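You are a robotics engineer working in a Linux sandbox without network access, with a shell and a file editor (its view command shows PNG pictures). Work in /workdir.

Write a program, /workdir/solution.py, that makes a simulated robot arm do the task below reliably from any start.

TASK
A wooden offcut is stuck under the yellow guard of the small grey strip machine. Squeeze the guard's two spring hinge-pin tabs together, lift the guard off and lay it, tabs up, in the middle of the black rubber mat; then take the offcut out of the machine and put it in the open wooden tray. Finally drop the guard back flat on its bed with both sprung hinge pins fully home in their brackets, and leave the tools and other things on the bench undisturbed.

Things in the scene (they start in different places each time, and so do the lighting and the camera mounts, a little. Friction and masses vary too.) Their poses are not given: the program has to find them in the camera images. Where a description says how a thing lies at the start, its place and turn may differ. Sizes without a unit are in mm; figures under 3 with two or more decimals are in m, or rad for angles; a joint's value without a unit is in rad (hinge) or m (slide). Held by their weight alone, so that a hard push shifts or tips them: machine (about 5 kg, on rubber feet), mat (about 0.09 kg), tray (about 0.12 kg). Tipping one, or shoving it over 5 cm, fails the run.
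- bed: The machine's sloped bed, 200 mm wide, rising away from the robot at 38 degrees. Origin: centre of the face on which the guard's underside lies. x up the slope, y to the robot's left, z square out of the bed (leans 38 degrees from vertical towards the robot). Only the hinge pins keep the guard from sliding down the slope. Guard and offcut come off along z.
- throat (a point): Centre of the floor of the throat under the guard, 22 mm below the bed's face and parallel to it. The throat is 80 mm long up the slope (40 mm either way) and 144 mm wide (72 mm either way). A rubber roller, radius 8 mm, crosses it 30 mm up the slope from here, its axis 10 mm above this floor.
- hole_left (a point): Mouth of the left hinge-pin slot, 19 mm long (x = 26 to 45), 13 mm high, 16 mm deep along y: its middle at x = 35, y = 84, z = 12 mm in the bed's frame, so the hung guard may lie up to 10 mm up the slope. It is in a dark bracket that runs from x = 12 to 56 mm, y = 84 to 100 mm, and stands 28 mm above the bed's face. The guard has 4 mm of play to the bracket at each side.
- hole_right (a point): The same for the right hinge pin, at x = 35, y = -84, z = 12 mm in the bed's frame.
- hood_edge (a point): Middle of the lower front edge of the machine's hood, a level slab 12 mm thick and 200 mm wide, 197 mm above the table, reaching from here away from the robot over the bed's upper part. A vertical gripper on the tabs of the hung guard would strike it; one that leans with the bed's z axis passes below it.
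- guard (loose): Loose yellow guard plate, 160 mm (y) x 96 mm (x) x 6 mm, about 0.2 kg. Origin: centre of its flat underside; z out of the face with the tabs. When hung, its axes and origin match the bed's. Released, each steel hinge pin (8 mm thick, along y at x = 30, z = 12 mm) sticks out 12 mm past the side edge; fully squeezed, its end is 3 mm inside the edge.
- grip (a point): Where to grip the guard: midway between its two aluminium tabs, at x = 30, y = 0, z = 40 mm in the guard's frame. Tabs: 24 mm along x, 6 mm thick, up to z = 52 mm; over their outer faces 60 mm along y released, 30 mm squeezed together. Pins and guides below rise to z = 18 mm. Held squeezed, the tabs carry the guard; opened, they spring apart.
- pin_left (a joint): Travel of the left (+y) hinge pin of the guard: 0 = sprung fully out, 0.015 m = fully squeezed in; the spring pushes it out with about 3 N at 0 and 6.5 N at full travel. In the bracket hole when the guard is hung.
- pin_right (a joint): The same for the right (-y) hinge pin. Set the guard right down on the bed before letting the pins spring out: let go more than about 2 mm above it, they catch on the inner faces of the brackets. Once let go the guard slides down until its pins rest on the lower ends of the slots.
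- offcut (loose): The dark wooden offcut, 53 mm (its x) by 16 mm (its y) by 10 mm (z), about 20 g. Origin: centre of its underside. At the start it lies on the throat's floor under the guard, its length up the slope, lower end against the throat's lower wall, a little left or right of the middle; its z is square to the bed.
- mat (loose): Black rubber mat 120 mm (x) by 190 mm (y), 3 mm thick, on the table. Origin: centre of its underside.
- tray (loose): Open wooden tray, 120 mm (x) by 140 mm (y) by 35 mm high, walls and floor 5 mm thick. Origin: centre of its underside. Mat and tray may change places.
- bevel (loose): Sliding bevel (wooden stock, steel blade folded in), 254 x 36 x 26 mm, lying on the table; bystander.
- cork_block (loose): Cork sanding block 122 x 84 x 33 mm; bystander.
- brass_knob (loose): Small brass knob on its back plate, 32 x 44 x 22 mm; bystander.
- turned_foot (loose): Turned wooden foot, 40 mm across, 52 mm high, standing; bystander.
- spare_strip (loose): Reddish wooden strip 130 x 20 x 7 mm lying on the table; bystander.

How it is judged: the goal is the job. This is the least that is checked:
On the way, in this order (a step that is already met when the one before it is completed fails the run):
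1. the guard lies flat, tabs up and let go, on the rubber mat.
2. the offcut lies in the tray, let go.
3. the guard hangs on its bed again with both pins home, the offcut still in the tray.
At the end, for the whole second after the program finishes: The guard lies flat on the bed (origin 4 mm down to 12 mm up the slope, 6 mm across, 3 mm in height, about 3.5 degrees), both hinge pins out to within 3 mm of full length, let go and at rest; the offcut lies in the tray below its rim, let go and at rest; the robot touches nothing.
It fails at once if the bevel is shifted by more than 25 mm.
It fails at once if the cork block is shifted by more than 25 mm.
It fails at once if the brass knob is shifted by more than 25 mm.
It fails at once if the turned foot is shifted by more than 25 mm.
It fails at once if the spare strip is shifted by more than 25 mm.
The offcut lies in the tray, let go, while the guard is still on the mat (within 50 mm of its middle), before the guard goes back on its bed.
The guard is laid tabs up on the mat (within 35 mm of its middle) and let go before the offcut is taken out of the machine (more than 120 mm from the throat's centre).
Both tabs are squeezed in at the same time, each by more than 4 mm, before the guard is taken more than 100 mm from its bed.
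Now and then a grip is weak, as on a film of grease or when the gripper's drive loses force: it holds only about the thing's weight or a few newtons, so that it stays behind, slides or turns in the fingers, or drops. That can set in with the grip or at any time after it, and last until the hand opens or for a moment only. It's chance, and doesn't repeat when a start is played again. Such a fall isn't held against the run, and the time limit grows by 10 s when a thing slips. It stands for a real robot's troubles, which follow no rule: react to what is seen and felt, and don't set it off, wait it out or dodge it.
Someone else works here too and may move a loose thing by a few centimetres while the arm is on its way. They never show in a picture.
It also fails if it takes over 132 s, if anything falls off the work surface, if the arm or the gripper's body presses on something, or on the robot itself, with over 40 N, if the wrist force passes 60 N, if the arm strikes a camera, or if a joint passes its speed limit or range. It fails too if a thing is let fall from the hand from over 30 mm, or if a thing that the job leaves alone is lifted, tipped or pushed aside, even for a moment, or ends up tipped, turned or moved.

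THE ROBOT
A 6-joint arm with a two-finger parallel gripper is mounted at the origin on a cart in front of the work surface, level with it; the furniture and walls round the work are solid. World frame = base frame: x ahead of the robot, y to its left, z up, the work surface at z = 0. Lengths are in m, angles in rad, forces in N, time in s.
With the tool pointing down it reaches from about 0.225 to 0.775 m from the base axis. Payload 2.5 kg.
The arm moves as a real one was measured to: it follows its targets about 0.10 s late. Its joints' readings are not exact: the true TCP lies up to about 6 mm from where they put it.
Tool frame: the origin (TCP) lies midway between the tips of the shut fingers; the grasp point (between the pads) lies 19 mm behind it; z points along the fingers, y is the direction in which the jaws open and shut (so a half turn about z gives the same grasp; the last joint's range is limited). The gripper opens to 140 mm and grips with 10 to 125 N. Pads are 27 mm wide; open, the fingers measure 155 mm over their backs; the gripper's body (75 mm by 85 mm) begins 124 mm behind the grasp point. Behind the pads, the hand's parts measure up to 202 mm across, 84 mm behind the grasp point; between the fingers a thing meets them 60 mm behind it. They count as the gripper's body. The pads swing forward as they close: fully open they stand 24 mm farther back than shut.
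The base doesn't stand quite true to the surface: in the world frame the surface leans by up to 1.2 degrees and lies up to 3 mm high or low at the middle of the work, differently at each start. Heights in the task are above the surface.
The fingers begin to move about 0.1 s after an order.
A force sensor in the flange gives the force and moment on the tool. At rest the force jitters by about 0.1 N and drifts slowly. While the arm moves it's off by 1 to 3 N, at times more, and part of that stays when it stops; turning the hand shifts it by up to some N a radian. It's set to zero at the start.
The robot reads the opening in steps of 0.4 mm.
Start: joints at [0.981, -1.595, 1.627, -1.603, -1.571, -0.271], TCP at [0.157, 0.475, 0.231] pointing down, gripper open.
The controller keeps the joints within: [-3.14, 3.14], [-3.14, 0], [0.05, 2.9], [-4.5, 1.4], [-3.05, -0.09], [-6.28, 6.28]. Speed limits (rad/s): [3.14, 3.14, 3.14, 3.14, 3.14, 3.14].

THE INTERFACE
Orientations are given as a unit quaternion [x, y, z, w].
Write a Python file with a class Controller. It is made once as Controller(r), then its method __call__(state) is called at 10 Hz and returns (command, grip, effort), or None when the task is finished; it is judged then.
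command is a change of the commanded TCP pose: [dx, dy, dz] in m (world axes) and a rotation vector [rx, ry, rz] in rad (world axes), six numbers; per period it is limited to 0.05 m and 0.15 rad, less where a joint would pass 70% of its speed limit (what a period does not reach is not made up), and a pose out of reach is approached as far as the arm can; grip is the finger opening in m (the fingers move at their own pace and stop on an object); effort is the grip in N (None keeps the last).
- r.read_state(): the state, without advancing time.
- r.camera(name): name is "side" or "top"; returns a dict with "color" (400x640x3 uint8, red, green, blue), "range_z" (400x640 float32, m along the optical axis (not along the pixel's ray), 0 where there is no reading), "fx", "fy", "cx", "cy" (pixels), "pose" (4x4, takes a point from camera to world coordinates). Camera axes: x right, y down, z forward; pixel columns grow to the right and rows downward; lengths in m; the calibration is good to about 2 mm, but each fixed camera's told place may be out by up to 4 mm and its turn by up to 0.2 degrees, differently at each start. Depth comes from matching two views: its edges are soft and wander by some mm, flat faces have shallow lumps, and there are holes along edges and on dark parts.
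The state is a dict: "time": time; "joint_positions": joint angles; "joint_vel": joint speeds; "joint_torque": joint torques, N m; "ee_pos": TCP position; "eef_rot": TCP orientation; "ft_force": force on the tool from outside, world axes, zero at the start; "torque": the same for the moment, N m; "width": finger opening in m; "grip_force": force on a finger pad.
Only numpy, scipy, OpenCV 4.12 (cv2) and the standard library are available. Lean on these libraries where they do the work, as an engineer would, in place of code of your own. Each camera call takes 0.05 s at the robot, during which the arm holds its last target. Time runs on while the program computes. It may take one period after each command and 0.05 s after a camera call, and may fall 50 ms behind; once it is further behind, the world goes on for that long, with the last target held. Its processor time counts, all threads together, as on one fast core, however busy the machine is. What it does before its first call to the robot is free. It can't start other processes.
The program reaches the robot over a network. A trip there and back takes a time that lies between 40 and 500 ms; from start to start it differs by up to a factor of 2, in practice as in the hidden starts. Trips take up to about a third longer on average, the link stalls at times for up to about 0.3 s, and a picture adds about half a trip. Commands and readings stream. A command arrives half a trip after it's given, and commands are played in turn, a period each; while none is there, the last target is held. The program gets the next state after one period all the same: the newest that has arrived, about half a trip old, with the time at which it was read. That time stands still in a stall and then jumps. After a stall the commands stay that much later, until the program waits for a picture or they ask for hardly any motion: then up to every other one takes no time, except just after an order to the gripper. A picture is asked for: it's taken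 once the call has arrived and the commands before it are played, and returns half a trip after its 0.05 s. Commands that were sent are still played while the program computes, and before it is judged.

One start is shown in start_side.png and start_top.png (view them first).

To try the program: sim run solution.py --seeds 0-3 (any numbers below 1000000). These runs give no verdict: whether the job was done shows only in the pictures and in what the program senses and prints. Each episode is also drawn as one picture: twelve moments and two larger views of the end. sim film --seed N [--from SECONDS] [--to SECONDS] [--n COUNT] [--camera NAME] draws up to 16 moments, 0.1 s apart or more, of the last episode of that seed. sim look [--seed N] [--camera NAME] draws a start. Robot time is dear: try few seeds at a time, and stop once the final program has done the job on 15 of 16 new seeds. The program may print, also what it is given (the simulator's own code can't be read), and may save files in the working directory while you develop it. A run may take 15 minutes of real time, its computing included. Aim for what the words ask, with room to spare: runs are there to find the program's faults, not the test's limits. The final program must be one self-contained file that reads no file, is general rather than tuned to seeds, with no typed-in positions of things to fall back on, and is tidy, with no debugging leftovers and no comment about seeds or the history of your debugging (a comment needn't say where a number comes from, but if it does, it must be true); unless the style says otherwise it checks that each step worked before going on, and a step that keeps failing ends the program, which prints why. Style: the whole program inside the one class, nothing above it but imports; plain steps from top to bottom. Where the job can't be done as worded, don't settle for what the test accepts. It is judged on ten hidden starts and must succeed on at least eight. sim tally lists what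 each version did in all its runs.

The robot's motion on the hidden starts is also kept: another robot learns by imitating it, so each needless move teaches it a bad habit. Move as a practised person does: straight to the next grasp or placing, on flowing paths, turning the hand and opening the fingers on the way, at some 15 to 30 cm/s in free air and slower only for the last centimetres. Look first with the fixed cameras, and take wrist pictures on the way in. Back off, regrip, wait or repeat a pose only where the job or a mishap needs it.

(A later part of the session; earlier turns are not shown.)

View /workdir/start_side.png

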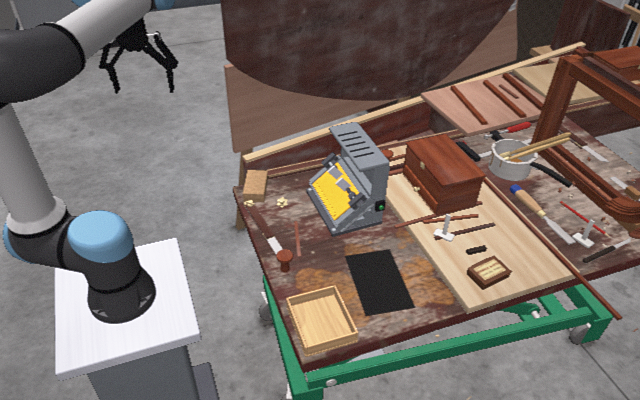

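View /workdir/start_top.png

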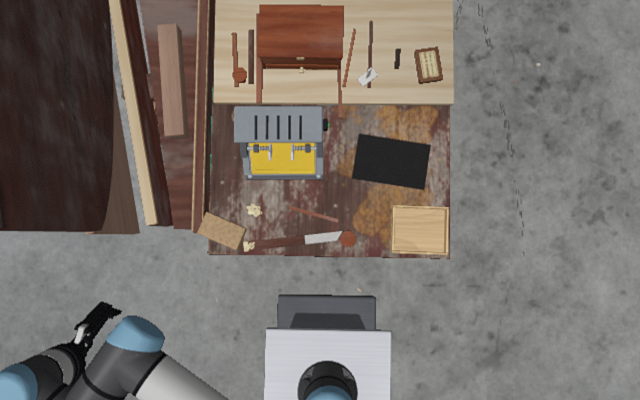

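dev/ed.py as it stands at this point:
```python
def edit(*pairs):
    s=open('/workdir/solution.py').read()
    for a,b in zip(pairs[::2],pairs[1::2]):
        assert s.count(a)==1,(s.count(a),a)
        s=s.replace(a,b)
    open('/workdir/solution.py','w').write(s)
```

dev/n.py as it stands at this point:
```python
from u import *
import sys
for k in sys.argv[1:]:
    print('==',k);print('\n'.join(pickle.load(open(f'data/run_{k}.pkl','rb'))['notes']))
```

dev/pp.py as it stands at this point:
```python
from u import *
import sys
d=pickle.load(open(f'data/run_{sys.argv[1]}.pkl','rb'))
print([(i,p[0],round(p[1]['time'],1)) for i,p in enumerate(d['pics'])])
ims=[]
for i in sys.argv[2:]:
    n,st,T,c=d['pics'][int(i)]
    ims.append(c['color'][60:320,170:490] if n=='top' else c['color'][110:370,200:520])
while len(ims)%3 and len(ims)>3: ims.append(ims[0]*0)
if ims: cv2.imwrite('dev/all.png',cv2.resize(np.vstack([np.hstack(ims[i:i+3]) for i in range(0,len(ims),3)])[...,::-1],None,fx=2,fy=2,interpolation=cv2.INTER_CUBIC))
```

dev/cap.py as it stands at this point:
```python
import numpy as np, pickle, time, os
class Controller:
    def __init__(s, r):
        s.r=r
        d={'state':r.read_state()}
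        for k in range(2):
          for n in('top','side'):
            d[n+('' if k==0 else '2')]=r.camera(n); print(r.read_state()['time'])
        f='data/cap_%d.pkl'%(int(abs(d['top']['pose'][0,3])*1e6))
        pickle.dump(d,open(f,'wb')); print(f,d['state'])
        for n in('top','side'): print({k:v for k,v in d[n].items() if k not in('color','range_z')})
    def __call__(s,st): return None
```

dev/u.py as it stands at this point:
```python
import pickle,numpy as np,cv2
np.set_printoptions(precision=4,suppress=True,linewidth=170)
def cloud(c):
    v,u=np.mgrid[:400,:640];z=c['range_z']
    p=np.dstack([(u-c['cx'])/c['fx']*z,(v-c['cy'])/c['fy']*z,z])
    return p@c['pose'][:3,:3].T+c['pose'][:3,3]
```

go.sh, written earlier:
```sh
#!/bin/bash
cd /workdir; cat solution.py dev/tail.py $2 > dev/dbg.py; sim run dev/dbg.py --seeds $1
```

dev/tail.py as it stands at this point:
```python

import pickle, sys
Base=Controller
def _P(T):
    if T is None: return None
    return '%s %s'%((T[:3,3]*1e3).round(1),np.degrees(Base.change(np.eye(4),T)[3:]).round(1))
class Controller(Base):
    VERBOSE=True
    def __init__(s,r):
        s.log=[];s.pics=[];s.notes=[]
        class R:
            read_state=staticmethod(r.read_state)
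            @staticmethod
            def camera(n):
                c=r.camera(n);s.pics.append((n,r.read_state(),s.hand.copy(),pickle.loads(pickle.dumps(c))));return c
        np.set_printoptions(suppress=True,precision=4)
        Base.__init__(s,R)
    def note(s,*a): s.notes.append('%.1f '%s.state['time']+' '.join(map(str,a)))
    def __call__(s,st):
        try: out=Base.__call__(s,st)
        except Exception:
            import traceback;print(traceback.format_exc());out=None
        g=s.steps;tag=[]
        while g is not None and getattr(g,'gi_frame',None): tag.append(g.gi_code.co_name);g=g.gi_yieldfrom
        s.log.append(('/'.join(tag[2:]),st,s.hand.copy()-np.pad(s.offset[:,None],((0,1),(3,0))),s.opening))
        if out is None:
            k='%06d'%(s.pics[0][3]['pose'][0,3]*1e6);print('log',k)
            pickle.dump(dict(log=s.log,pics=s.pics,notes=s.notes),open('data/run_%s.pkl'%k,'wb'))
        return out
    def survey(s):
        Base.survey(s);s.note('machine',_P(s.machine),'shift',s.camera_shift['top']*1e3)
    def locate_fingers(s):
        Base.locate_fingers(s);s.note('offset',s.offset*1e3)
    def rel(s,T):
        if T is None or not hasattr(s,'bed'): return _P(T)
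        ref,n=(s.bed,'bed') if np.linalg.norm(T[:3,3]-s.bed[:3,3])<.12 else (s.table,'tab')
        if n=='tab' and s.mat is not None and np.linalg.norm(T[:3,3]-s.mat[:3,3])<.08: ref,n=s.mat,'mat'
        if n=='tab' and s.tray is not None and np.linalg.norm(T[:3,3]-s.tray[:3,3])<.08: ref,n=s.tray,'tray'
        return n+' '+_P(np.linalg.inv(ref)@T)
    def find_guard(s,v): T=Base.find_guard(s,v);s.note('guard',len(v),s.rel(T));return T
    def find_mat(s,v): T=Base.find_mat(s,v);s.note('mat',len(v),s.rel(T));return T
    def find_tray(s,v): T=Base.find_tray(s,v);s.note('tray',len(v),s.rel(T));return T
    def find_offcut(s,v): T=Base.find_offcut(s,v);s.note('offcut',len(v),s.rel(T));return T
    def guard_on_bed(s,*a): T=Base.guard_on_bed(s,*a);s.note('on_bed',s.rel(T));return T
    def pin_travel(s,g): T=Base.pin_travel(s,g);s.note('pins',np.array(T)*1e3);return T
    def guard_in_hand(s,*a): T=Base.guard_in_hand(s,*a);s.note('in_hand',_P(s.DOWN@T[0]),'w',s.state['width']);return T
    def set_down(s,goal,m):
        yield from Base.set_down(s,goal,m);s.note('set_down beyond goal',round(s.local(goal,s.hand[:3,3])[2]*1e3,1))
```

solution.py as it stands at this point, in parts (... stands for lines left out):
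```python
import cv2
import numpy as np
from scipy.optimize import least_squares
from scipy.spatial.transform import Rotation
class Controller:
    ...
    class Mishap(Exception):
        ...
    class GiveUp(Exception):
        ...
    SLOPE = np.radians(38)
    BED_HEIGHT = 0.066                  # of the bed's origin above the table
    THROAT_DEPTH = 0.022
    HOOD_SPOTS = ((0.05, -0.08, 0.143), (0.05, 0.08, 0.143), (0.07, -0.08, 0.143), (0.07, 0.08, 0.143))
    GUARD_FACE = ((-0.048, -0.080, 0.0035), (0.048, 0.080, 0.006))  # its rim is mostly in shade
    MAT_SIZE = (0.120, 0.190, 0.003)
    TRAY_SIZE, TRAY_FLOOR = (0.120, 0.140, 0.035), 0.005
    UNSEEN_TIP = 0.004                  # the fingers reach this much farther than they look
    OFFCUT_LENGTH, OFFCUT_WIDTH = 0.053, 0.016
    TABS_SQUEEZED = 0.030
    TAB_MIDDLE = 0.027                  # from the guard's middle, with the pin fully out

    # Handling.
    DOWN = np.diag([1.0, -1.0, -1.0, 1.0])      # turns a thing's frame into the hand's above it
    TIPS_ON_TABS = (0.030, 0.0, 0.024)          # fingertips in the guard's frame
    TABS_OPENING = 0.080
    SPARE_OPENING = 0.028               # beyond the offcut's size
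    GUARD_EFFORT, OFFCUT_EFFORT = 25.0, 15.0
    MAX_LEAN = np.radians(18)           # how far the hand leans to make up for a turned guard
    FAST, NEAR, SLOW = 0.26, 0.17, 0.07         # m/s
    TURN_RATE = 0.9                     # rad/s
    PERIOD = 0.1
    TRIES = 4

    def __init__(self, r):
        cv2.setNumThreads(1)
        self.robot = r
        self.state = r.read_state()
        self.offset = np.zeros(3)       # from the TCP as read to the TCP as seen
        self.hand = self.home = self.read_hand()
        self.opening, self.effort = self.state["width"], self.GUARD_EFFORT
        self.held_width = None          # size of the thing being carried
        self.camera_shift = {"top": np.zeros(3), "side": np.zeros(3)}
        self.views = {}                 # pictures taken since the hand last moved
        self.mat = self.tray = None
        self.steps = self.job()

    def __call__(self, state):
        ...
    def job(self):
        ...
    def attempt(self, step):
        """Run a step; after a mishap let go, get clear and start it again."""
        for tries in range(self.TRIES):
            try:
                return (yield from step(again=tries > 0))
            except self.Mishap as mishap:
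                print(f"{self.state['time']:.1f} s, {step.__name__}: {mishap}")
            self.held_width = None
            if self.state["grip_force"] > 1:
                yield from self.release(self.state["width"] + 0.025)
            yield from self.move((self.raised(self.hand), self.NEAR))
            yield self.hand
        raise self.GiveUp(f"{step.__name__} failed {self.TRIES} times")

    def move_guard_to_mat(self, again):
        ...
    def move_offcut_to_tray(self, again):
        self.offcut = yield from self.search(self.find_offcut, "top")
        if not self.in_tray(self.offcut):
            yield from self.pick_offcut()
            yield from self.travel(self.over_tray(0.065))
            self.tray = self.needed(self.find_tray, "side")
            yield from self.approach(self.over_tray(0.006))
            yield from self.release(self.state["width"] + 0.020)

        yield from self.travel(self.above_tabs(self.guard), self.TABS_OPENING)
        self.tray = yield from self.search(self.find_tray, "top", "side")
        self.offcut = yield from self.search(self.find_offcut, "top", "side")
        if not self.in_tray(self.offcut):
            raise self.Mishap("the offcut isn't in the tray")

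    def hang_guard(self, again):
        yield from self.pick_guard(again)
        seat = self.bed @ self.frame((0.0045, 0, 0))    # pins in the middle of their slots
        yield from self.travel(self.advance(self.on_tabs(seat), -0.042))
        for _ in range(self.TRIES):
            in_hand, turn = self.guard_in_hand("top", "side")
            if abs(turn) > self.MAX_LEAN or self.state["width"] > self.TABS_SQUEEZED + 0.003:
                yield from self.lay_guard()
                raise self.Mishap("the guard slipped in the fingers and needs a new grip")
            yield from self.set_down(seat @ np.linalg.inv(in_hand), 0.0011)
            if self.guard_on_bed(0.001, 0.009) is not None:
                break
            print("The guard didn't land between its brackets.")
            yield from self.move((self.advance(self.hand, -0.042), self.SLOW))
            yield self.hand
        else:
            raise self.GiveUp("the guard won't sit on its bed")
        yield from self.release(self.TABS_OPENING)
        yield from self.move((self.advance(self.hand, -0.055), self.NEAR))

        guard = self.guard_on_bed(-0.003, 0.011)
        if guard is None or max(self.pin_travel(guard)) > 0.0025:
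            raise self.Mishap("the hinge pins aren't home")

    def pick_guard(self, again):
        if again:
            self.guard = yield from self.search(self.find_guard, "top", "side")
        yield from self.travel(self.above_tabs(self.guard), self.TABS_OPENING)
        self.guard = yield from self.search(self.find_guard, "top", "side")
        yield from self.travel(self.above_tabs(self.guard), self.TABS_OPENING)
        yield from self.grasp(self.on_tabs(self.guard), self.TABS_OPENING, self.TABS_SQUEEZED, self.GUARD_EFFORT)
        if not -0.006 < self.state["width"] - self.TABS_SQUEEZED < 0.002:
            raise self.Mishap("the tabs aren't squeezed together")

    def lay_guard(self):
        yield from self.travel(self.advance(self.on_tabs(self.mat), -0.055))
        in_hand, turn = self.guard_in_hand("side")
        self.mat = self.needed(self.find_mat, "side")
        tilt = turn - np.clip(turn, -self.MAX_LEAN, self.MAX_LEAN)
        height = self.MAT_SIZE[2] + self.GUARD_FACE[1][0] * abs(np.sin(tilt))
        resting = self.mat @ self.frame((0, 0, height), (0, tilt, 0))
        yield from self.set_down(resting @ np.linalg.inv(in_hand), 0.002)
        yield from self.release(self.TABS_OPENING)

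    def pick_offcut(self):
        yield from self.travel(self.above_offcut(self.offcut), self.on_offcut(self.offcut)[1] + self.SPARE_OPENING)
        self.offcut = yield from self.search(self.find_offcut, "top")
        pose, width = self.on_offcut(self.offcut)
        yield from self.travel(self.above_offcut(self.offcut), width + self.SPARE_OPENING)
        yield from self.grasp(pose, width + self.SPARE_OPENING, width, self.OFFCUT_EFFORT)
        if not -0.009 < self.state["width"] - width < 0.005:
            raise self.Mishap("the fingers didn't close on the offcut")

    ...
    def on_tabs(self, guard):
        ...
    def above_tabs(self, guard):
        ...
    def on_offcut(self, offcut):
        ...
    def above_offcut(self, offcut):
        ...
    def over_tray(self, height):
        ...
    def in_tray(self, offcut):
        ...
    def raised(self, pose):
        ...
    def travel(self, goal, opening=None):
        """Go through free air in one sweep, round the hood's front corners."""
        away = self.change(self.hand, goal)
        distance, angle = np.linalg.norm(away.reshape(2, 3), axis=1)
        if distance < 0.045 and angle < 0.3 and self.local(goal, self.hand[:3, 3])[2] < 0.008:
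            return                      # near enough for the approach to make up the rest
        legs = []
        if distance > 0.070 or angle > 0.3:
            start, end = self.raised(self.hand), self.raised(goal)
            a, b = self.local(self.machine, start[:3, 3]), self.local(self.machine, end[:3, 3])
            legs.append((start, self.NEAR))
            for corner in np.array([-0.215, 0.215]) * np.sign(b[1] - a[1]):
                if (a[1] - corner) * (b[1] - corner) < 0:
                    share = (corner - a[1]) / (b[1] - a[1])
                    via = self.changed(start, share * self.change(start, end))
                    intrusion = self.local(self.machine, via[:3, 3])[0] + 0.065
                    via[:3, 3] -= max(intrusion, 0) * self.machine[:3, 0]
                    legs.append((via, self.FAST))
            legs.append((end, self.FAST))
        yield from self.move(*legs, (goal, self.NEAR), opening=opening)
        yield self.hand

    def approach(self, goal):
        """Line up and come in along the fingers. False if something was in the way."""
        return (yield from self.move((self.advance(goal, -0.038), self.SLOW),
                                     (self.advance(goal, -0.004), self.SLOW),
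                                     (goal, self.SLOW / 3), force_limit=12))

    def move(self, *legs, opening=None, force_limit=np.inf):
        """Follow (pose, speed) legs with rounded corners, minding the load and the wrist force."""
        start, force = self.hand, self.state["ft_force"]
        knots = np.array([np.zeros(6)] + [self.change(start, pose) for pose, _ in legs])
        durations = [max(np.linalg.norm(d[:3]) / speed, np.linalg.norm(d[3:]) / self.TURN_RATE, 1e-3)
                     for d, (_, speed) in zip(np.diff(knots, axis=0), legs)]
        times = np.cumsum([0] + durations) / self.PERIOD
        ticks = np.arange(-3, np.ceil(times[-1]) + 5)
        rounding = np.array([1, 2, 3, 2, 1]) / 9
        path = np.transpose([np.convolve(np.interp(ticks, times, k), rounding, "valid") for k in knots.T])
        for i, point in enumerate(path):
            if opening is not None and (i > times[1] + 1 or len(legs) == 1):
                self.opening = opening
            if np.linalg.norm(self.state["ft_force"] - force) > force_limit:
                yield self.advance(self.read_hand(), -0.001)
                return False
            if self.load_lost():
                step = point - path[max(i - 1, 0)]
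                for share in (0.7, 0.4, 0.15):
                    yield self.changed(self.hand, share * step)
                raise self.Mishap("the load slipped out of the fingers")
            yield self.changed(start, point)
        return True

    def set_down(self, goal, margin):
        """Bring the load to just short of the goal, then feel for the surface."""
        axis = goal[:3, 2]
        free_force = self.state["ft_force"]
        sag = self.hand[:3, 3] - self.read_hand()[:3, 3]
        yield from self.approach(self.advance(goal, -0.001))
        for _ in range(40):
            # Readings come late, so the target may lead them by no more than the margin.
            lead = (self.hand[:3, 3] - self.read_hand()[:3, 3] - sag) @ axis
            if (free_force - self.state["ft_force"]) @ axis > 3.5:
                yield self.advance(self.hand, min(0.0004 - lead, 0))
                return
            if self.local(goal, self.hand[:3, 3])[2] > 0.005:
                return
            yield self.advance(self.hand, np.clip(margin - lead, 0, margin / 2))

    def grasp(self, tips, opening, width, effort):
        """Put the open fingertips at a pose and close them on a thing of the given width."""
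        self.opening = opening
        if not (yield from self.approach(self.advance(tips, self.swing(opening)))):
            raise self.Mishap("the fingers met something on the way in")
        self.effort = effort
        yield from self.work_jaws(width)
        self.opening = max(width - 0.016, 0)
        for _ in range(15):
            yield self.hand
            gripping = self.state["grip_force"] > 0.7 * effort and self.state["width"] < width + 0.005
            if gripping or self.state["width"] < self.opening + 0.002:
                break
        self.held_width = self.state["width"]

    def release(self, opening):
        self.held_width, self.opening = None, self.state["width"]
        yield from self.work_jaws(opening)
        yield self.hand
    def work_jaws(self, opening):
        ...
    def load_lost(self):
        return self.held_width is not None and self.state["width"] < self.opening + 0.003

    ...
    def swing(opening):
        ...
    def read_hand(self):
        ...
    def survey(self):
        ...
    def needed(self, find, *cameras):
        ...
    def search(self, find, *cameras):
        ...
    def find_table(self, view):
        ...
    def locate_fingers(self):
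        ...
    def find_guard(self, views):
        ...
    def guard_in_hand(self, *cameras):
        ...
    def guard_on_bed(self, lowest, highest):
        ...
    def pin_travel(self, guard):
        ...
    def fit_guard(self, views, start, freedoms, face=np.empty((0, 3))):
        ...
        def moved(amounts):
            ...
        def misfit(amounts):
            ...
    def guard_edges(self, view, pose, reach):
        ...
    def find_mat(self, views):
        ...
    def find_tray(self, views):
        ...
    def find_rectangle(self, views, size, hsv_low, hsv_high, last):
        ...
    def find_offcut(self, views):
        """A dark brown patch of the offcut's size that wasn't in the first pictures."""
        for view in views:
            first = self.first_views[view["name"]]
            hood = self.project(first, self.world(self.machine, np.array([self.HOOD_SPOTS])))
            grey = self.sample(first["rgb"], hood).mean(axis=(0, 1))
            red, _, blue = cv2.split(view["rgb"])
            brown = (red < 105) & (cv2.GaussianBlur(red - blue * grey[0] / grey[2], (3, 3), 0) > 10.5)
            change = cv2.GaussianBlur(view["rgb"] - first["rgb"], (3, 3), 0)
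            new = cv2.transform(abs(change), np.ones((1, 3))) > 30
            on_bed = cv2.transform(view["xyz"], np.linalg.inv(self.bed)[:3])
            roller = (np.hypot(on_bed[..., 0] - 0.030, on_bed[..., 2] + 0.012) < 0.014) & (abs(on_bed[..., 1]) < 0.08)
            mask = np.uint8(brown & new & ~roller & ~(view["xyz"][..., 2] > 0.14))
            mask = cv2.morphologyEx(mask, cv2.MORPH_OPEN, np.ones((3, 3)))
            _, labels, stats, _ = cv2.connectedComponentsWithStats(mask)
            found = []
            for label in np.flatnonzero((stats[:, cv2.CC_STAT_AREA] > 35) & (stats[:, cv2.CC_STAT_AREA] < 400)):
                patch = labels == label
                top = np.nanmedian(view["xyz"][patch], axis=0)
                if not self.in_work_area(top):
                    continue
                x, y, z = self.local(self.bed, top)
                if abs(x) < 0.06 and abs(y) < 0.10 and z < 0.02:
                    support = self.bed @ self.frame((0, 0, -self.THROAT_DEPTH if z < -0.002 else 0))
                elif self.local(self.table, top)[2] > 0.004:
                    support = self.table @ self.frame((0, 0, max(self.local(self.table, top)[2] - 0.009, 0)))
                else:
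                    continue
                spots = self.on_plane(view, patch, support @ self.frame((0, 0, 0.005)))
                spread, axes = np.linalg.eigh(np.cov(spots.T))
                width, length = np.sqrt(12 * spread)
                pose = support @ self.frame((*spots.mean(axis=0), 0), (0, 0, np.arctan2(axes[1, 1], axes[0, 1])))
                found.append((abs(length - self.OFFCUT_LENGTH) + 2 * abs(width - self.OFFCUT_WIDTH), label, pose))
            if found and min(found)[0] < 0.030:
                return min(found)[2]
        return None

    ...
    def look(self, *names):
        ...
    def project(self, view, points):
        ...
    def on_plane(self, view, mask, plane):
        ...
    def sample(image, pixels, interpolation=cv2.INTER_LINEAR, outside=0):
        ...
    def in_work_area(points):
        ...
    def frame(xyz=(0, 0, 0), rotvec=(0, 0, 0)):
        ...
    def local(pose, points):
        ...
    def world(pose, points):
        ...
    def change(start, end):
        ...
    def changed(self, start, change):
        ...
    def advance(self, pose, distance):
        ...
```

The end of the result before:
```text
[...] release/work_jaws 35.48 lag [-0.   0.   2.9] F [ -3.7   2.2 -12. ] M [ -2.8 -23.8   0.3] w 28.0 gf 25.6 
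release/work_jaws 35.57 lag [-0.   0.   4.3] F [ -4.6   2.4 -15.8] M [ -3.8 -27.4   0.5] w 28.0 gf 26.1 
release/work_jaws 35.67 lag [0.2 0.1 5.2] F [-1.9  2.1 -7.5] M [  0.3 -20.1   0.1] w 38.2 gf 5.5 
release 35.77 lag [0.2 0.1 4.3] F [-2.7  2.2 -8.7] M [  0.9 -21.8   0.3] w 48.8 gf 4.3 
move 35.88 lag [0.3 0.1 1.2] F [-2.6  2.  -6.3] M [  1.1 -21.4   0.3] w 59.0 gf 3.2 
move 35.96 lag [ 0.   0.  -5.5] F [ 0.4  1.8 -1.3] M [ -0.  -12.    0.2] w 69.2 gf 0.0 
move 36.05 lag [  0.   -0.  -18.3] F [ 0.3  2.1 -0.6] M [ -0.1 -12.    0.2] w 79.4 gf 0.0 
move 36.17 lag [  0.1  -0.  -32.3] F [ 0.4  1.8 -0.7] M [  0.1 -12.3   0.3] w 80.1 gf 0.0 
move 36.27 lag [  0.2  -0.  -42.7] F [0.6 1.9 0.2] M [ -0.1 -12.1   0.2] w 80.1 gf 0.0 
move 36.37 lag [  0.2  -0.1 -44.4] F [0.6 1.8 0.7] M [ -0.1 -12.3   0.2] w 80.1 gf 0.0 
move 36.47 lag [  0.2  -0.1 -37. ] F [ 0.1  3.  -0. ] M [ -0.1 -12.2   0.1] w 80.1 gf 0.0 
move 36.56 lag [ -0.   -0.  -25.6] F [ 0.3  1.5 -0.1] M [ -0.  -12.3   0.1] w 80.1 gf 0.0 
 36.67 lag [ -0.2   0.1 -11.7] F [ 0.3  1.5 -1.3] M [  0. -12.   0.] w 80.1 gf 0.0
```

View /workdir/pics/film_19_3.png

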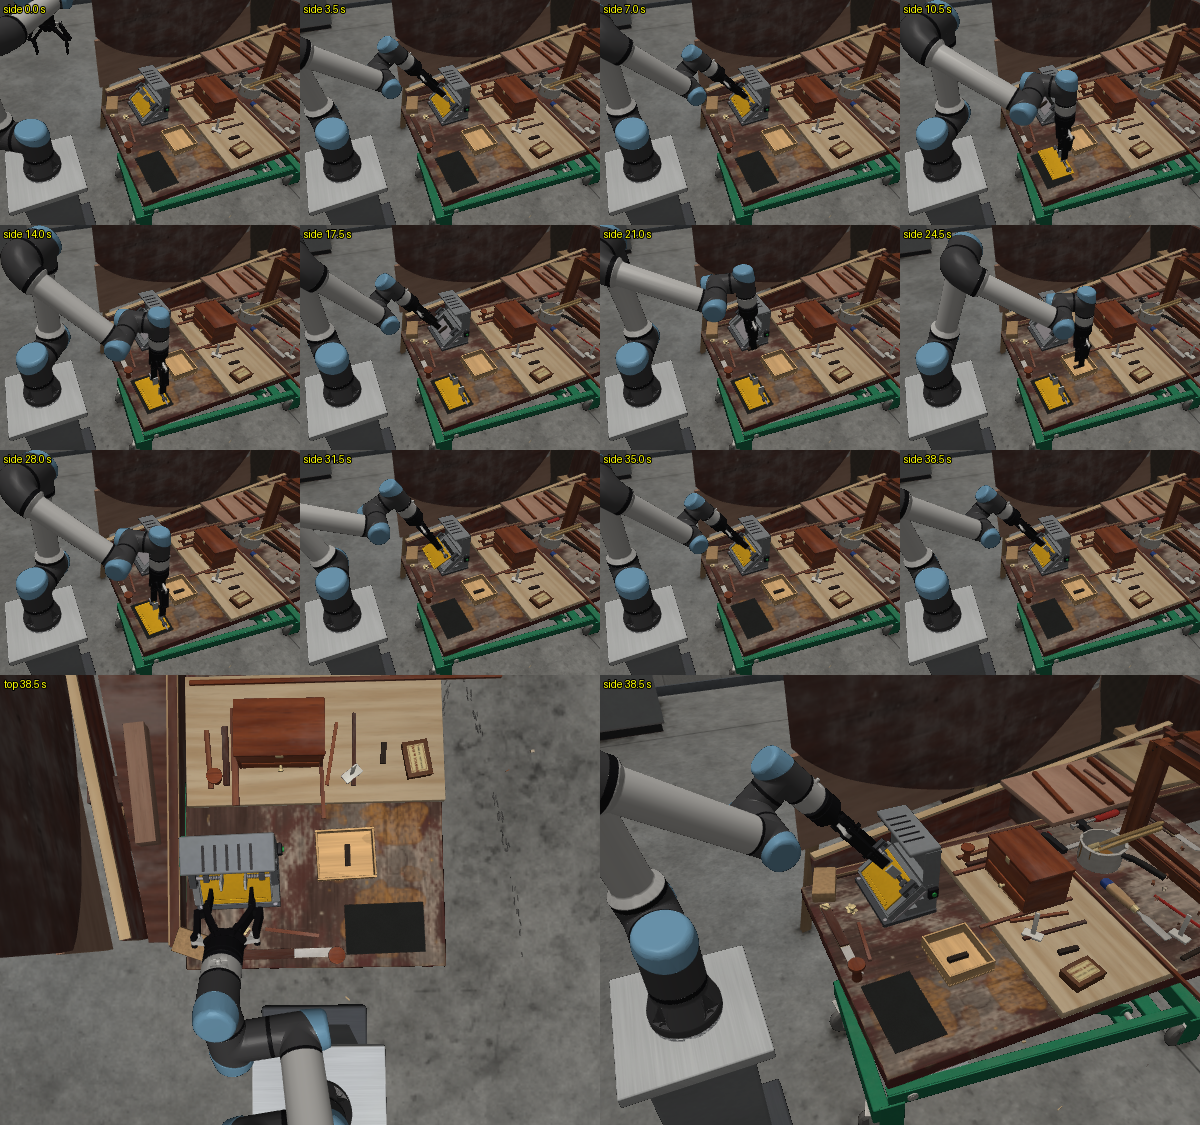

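```bash
cd /workdir; cat > dev/e5.py <<'E'
from ed import edit
edit(
'''            self.held_width = None
            if self.state["grip_force"] > 1:
                yield from self.release(self.state["width"] + 0.025)
''','''            yield from self.release()
''',
'''        self.held_width = None          # size of the thing being carried
''','''        self.free_opening = self.opening    # lets go of the thing last grasped
        self.holding = False
''',
'''            yield from self.release(self.state["width"] + 0.020)
''','''            yield from self.release()
''',
'''        yield from self.travel(self.advance(self.on_tabs(seat), -0.042))
''','''        yield from self.travel(self.above_tabs(seat))
''',
'''or self.state["width"] > self.TABS_SQUEEZED + 0.003:''','''or self.tabs_sprung():''',
'''0.0011)
''','''0.0011, stop=self.tabs_sprung)
''',
'''            yield from self.move((self.advance(self.hand, -0.042), self.SLOW))
''','''            yield from self.move((self.above_tabs(seat), self.SLOW))
''',
'''        yield from self.release(self.TABS_OPENING)
        yield from self.move(''','''        yield from self.release()
        yield from self.move(''',
'''        if not -0.006 < self.state["width"] - self.TABS_SQUEEZED < 0.002:
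            raise self.Mishap("the tabs aren't squeezed together")
''','''        if self.tabs_sprung() or self.state["width"] < self.TABS_SQUEEZED - 0.006:
            raise self.Mishap("the tabs aren't squeezed together")
''',
'''        tilt = turn - np.clip(turn, -self.MAX_LEAN, self.MAX_LEAN)
        height = self.MAT_SIZE[2] + self.GUARD_FACE[1][0] * abs(np.sin(tilt))
        resting = self.mat @ self.frame((0, 0, height), (0, tilt, 0))
        yield from self.set_down(resting @ np.linalg.inv(in_hand), 0.002)
        yield from self.release(self.TABS_OPENING)
''','''
        # A guard that has turned in the fingers lands on one edge and is then folded down.
        tilt = turn - np.clip(turn, -0.1, 0.1)
        edge = np.array([np.copysign(self.GUARD_FACE[1][0], tilt), 0, 0])
        flat = self.mat @ self.frame((0, 0, self.MAT_SIZE[2]))
        landing = flat @ self.frame(edge, (0, tilt, 0)) @ self.frame(-edge)
        yield from self.set_down(landing @ np.linalg.inv(in_hand), 0.0015)
        if tilt:
            fold = self.world(flat, self.GRIP) - self.world(landing, self.GRIP)
            yield from self.move((self.frame(fold) @ self.hand, self.SLOW / 3), stop=self.force_alarm())
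        yield from self.release()
''',
'''    TIPS_ON_TABS = (0.030, 0.0, 0.024)          # fingertips in the guard's frame
''','''    GRIP = np.array([0.030, 0.0, 0.040])        # between the tabs, in the guard's frame
    TIPS_ON_TABS = GRIP - (0, 0, 0.016)
''',
'''# how far the hand leans to make up for a turned guard''','''# off the bed's axis, to make up for a turned guard''',
'''        away = self.change(self.hand, goal)
        distance, angle = np.linalg.norm(away.reshape(2, 3), axis=1)
        if distance < 0.045 and angle < 0.3 and self.local(goal, self.hand[:3, 3])[2] < 0.008:
            return                      # near enough for the approach to make up the rest
        legs = []
        if distance > 0.070 or angle > 0.3:
''','''        away = self.local(goal, self.hand[:3, 3])
        aside, angle = np.hypot(*away[:2]), np.linalg.norm(self.change(self.hand, goal)[3:])
        if aside < 0.045 and angle < 0.3 and -0.030 < away[2] < 0.010:
            return                      # near enough for the approach to make up the rest
        legs = []
        if aside > 0.020 or angle > 0.15:
''',
'''    def approach(self, goal):
        """Line up and come in along the fingers. False if something was in the way."""
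        return (yield from self.move((self.advance(goal, -0.038), self.SLOW),
                                     (self.advance(goal, -0.004), self.SLOW),
                                     (goal, self.SLOW / 3), force_limit=12))

    def move(self, *legs, opening=None, force_limit=np.inf):
        """Follow (pose, speed) legs with rounded corners, minding the load and the wrist force."""
        start, force = self.hand, self.state["ft_force"]
''','''    def approach(self, goal, stop=lambda: False):
        """Line up and come in along the fingers. False if something was in the way."""
        blocked = self.force_alarm()
        return (yield from self.move((self.advance(goal, -0.038), self.SLOW),
                                     (self.advance(goal, -0.004), self.SLOW),
                                     (goal, self.SLOW / 3), stop=lambda: blocked() or stop()))

    def move(self, *legs, opening=None, stop=lambda: False):
        """Follow (pose, speed) legs with rounded corners. False if stopped on the way."""
        start = self.hand
''',
'''            if np.linalg.norm(self.state["ft_force"] - force) > force_limit:
''','''            if stop():
''',
'''    def set_down(self, goal, margin):''','''    def set_down(self, goal, margin, stop=lambda: False):''',
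'''        yield from self.approach(self.advance(goal, -0.001))
        for _ in range(40):
''','''        yield from self.approach(self.advance(goal, -0.001), stop)
        for _ in range(60):
''',
'''            if self.local(goal, self.hand[:3, 3])[2] > 0.005:''','''            if stop() or self.local(goal, self.hand[:3, 3])[2] > 0.005:''',
'''        self.opening = opening
        if not (yield from self.approach''','''        self.opening = self.free_opening = opening
        if not (yield from self.approach''',
'''            gripping = self.state["grip_force"] > 0.7 * effort and self.state["width"] < width + 0.005
            if gripping or self.state["width"] < self.opening + 0.002:
                break
        self.held_width = self.state["width"]

    def release(self, opening):
        self.held_width, self.opening = None, self.state["width"]
        yield from self.work_jaws(opening)
''','''            if self.state["width"] < self.opening + 0.003:
                raise self.Mishap("the fingers closed on nothing")
            if self.state["grip_force"] > 0.7 * effort and self.state["width"] < width + 0.005:
                self.holding = True
                return
        raise self.Mishap("the fingers didn't get a firm grip")

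    def release(self):
        self.holding, self.opening = False, self.state["width"]
        yield from self.work_jaws(self.free_opening)
''',
'''        if not -0.009 < self.state["width"] - width < 0.005:
            raise self.Mishap("the fingers didn't close on the offcut")
''','',
'''        return self.held_width is not None and self.state["width"] < self.opening + 0.003
''','''        return self.holding and self.state["width"] < self.opening + 0.003

    def tabs_sprung(self):
        return self.state["width"] > self.TABS_SQUEEZED + 0.002

    def force_alarm(self):
        """A test for a push on the hand that isn't there now."""
        free = self.state["ft_force"]
        return lambda: np.linalg.norm(self.state["ft_force"] - free) > 12
''',
'''[2] - 0.009, 0)''','''[2] - 0.007, 0)''',
)
E
python3 dev/e5.py; sed -i 's/def set_down(s,goal,m):/def set_down(s,goal,m,**k):/;s/Base.set_down(s,goal,m)/Base.set_down(s,goal,m,**k)/' dev/tail.py; dev/go.sh 5-10 | grep -v drawn
```

```text
seed 5: ran (41.44 s, 0.77 s of it while the program computed)
  peaks (forces smoothed over 0.04 s; joint_speed as a share of its limit): {'wrist_N': 14.33, 'joint_speed': 0.39}
  printed:
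    Done: the guard hangs on both pins and the offcut is in the tray.
    log 396619
seed 6: ran (39.13 s, 0.83 s of it while the program computed)
  peaks (forces smoothed over 0.04 s; joint_speed as a share of its limit): {'wrist_N': 22.7, 'joint_speed': 0.32}
  printed:
    Done: the guard hangs on both pins and the offcut is in the tray.
    log 425785
seed 7: ran (41.12 s, 0.91 s of it while the program computed)
  peaks (forces smoothed over 0.04 s; joint_speed as a share of its limit): {'wrist_N': 23.83, 'joint_speed': 0.36}
  printed:
    Done: the guard hangs on both pins and the offcut is in the tray.
    log 409577
seed 8: ran (12.31 s, 0.47 s of it while the program computed)
  peaks (forces smoothed over 0.04 s; joint_speed as a share of its limit): {'wrist_N': 3.35, 'joint_speed': 0.33}; upsets: ['mat was moved 16 mm at 9.1 s']
  printed:
    Stopped: find_mat saw nothing.
    log 406526
seed 9: ran (41.63 s, 0.77 s of it while the program computed)
  peaks (forces smoothed over 0.04 s; joint_speed as a share of its limit): {'wrist_N': 22.78, 'joint_speed': 0.36}; upsets: ['mat was moved 22 mm at 9.9 s']
  printed:
    Done: the guard hangs on both pins and the offcut is in the tray.
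    log 411381
seed 10: ran (12.67 s, 0.35 s of it while the program computed)
  peaks (forces smoothed over 0.04 s; joint_speed as a share of its limit): {'wrist_N': 3.34, 'joint_speed': 0.31}
  printed:
    Stopped: find_mat saw nothing.
    log 429915
6 run
```

```bash
cd /workdir; python3 dev/n.py 406526 429915; python3 dev/pp.py 406526 1 4 5; cp dev/all.png dev/all2.png; python3 dev/pp.py 429915 1 4 5; python3 -c "
import cv2,numpy as np
cv2.imwrite('dev/all.png',np.vstack([cv2.imread('dev/all2.png'),cv2.imread('dev/all.png')]))"
```

View /workdir/dev/all.png

```text
== 406526
0.8 guard 1 [565.6  85.4  68.8] [ -1.9 -39.   -2.6]
0.8 mat 2 tab [ -50.2 -152.     0. ] [-0.  0. -4.]
0.8 tray 2 tab [  75. -180.    0.] [-0. -0. -1.]
0.8 machine [566.2  83.6  70. ] [-0.3  0.3 -3. ] shift [ 0.2648 -1.6283 -1.051 ]
4.9 offset [ 2.1 -6.3  8.4]
4.9 guard 2 bed [ 0.  -0.1  0.3] [-0.6 -1.1  0. ]
10.3 guard 1 mat [-3.1  0.5 55. ] [-0.3  1.7 -0.7]
10.3 in_hand [-33.1   0.5 -24. ] [-0.3  1.7 -0.7] w 0.027972
10.3 mat 1 None
10.8 mat 2 None
== 429915
0.9 guard 1 [581.7  79.6  67.3] [ -2.2 -37.5  -8. ]
0.9 mat 2 tab [ -92.  -180.2    0. ] [-0. -0.  4.]
0.9 tray 2 tab [  68.  -155.2    0. ] [-0. -0.  4.]
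0.9 machine [581.1  82.   66.9] [ 0.3  0.9 -8.2] shift [-0.7574  2.4426 -0.7204]
5.2 offset [2.8 2.1 4.9]
5.2 guard 2 bed [ 0.1 -0.   0.2] [ 0.3 -0.7 -0. ]
10.5 guard 1 mat [-2.9 -2.1 54.7] [-0.5  1.4  0.1]
10.5 in_hand [-32.9  -2.1 -24.3] [-0.5  1.4  0.1] w 0.028350000000000004
10.5 mat 1 None
11.2 mat 2 None
[(0, 'top', 0.3), (1, 'side', 0.8), (2, 'top', 4.4), (3, 'side', 4.9), (4, 'side', 10.3), (5, 'top', 10.8)]
[(0, 'top', 0.4), (1, 'side', 0.9), (2, 'top', 4.7), (3, 'side', 5.2), (4, 'side', 10.5), (5, 'top', 11.2)]
```

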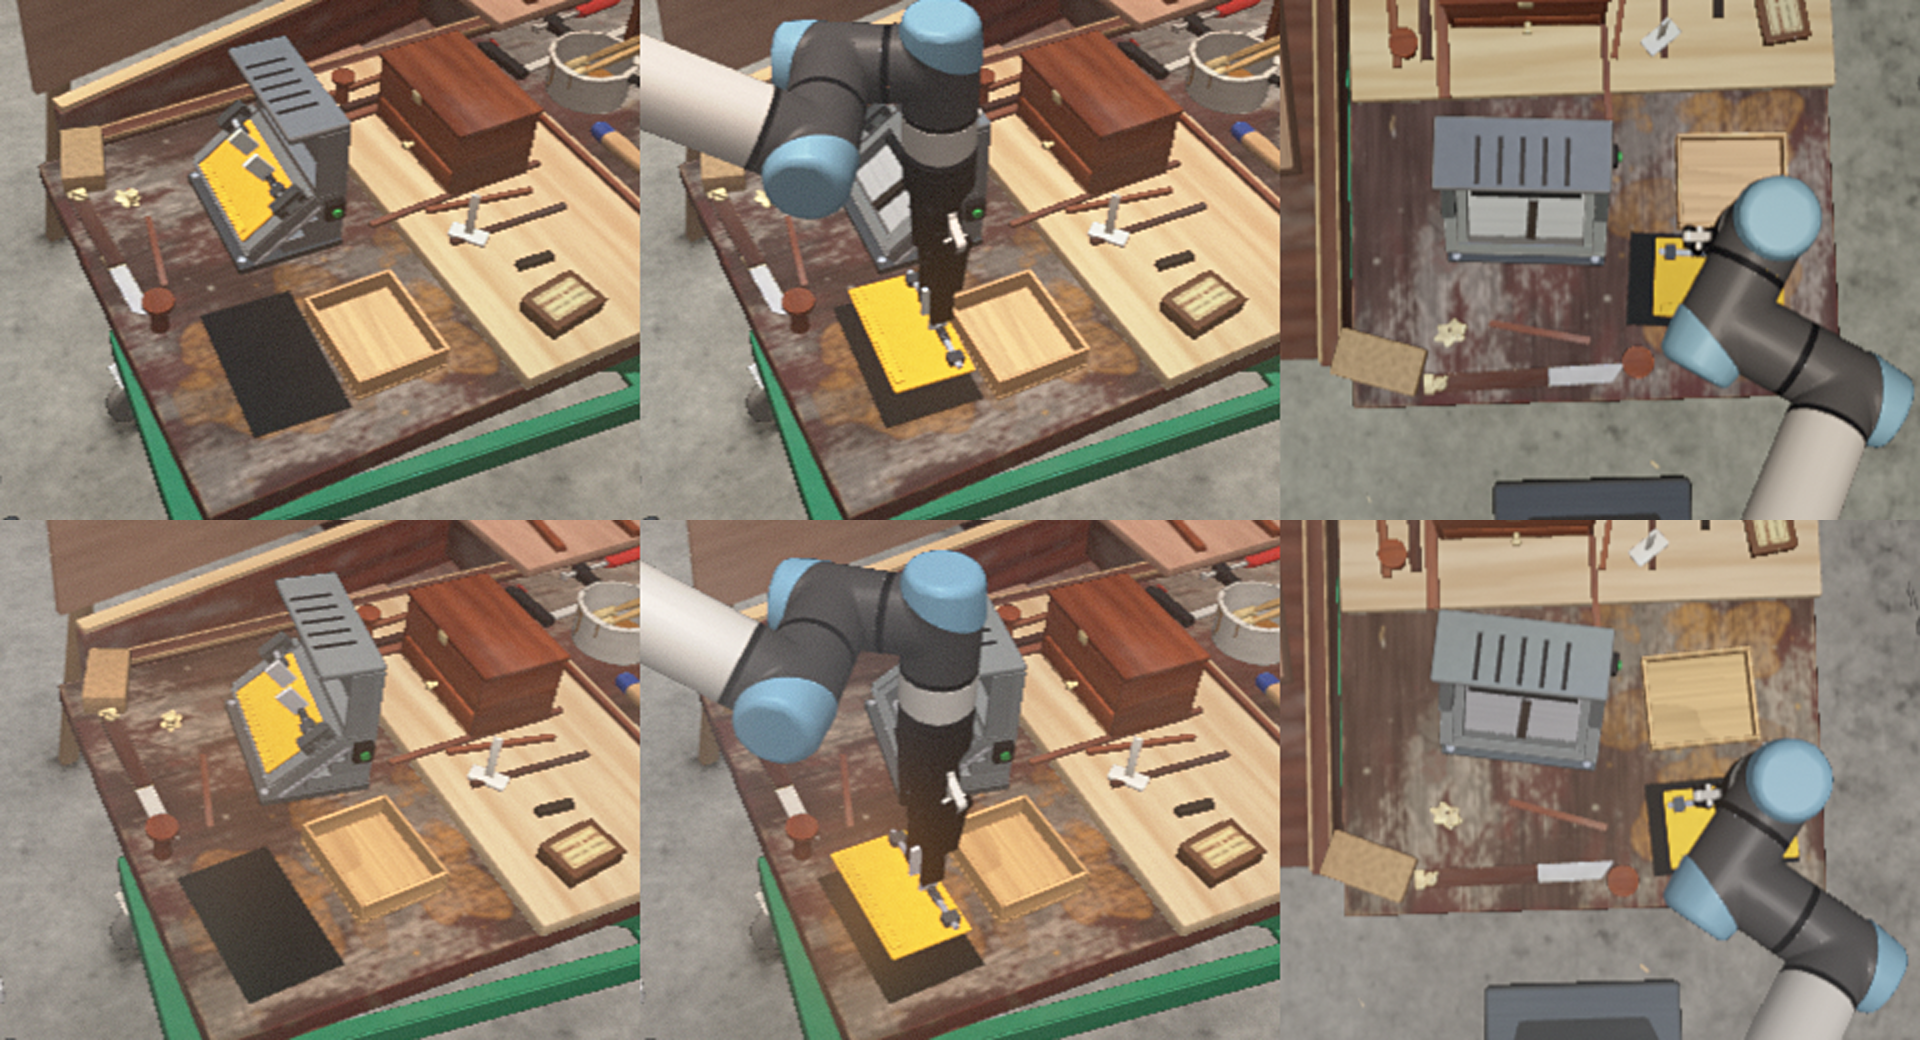

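```bash
cd /workdir; cat > dev/cap.py <<'E'
import numpy as np, pickle
class Controller:
    def __init__(s, r):
        d={'state':r.read_state()}
        for n in('top','side'): d[n]=r.camera(n)
        pickle.dump(d,open('data/cap_%d.pkl'%(int(abs(d['top']['pose'][0,3])*1e6)),'wb'))
    def __call__(s,st): return None
E
sim run dev/cap.py --seeds 11-34 | grep -c ran; cat > dev/v3.py <<'E'
from u import *
import glob
ims=[]
for f in sorted(glob.glob('data/cap_*')):
    d=pickle.load(open(f,'rb'));ims.append(np.hstack([d['top']['color'][70:280,200:480],d['side']['color'][130:340,230:470]]))
cv2.imwrite('dev/all.png',np.vstack([np.hstack(ims[i:i+4]) for i in range(0,24,4)])[...,::-1])
E
python3 dev/v3.py
```

View /workdir/dev/all.png

```text
24
```

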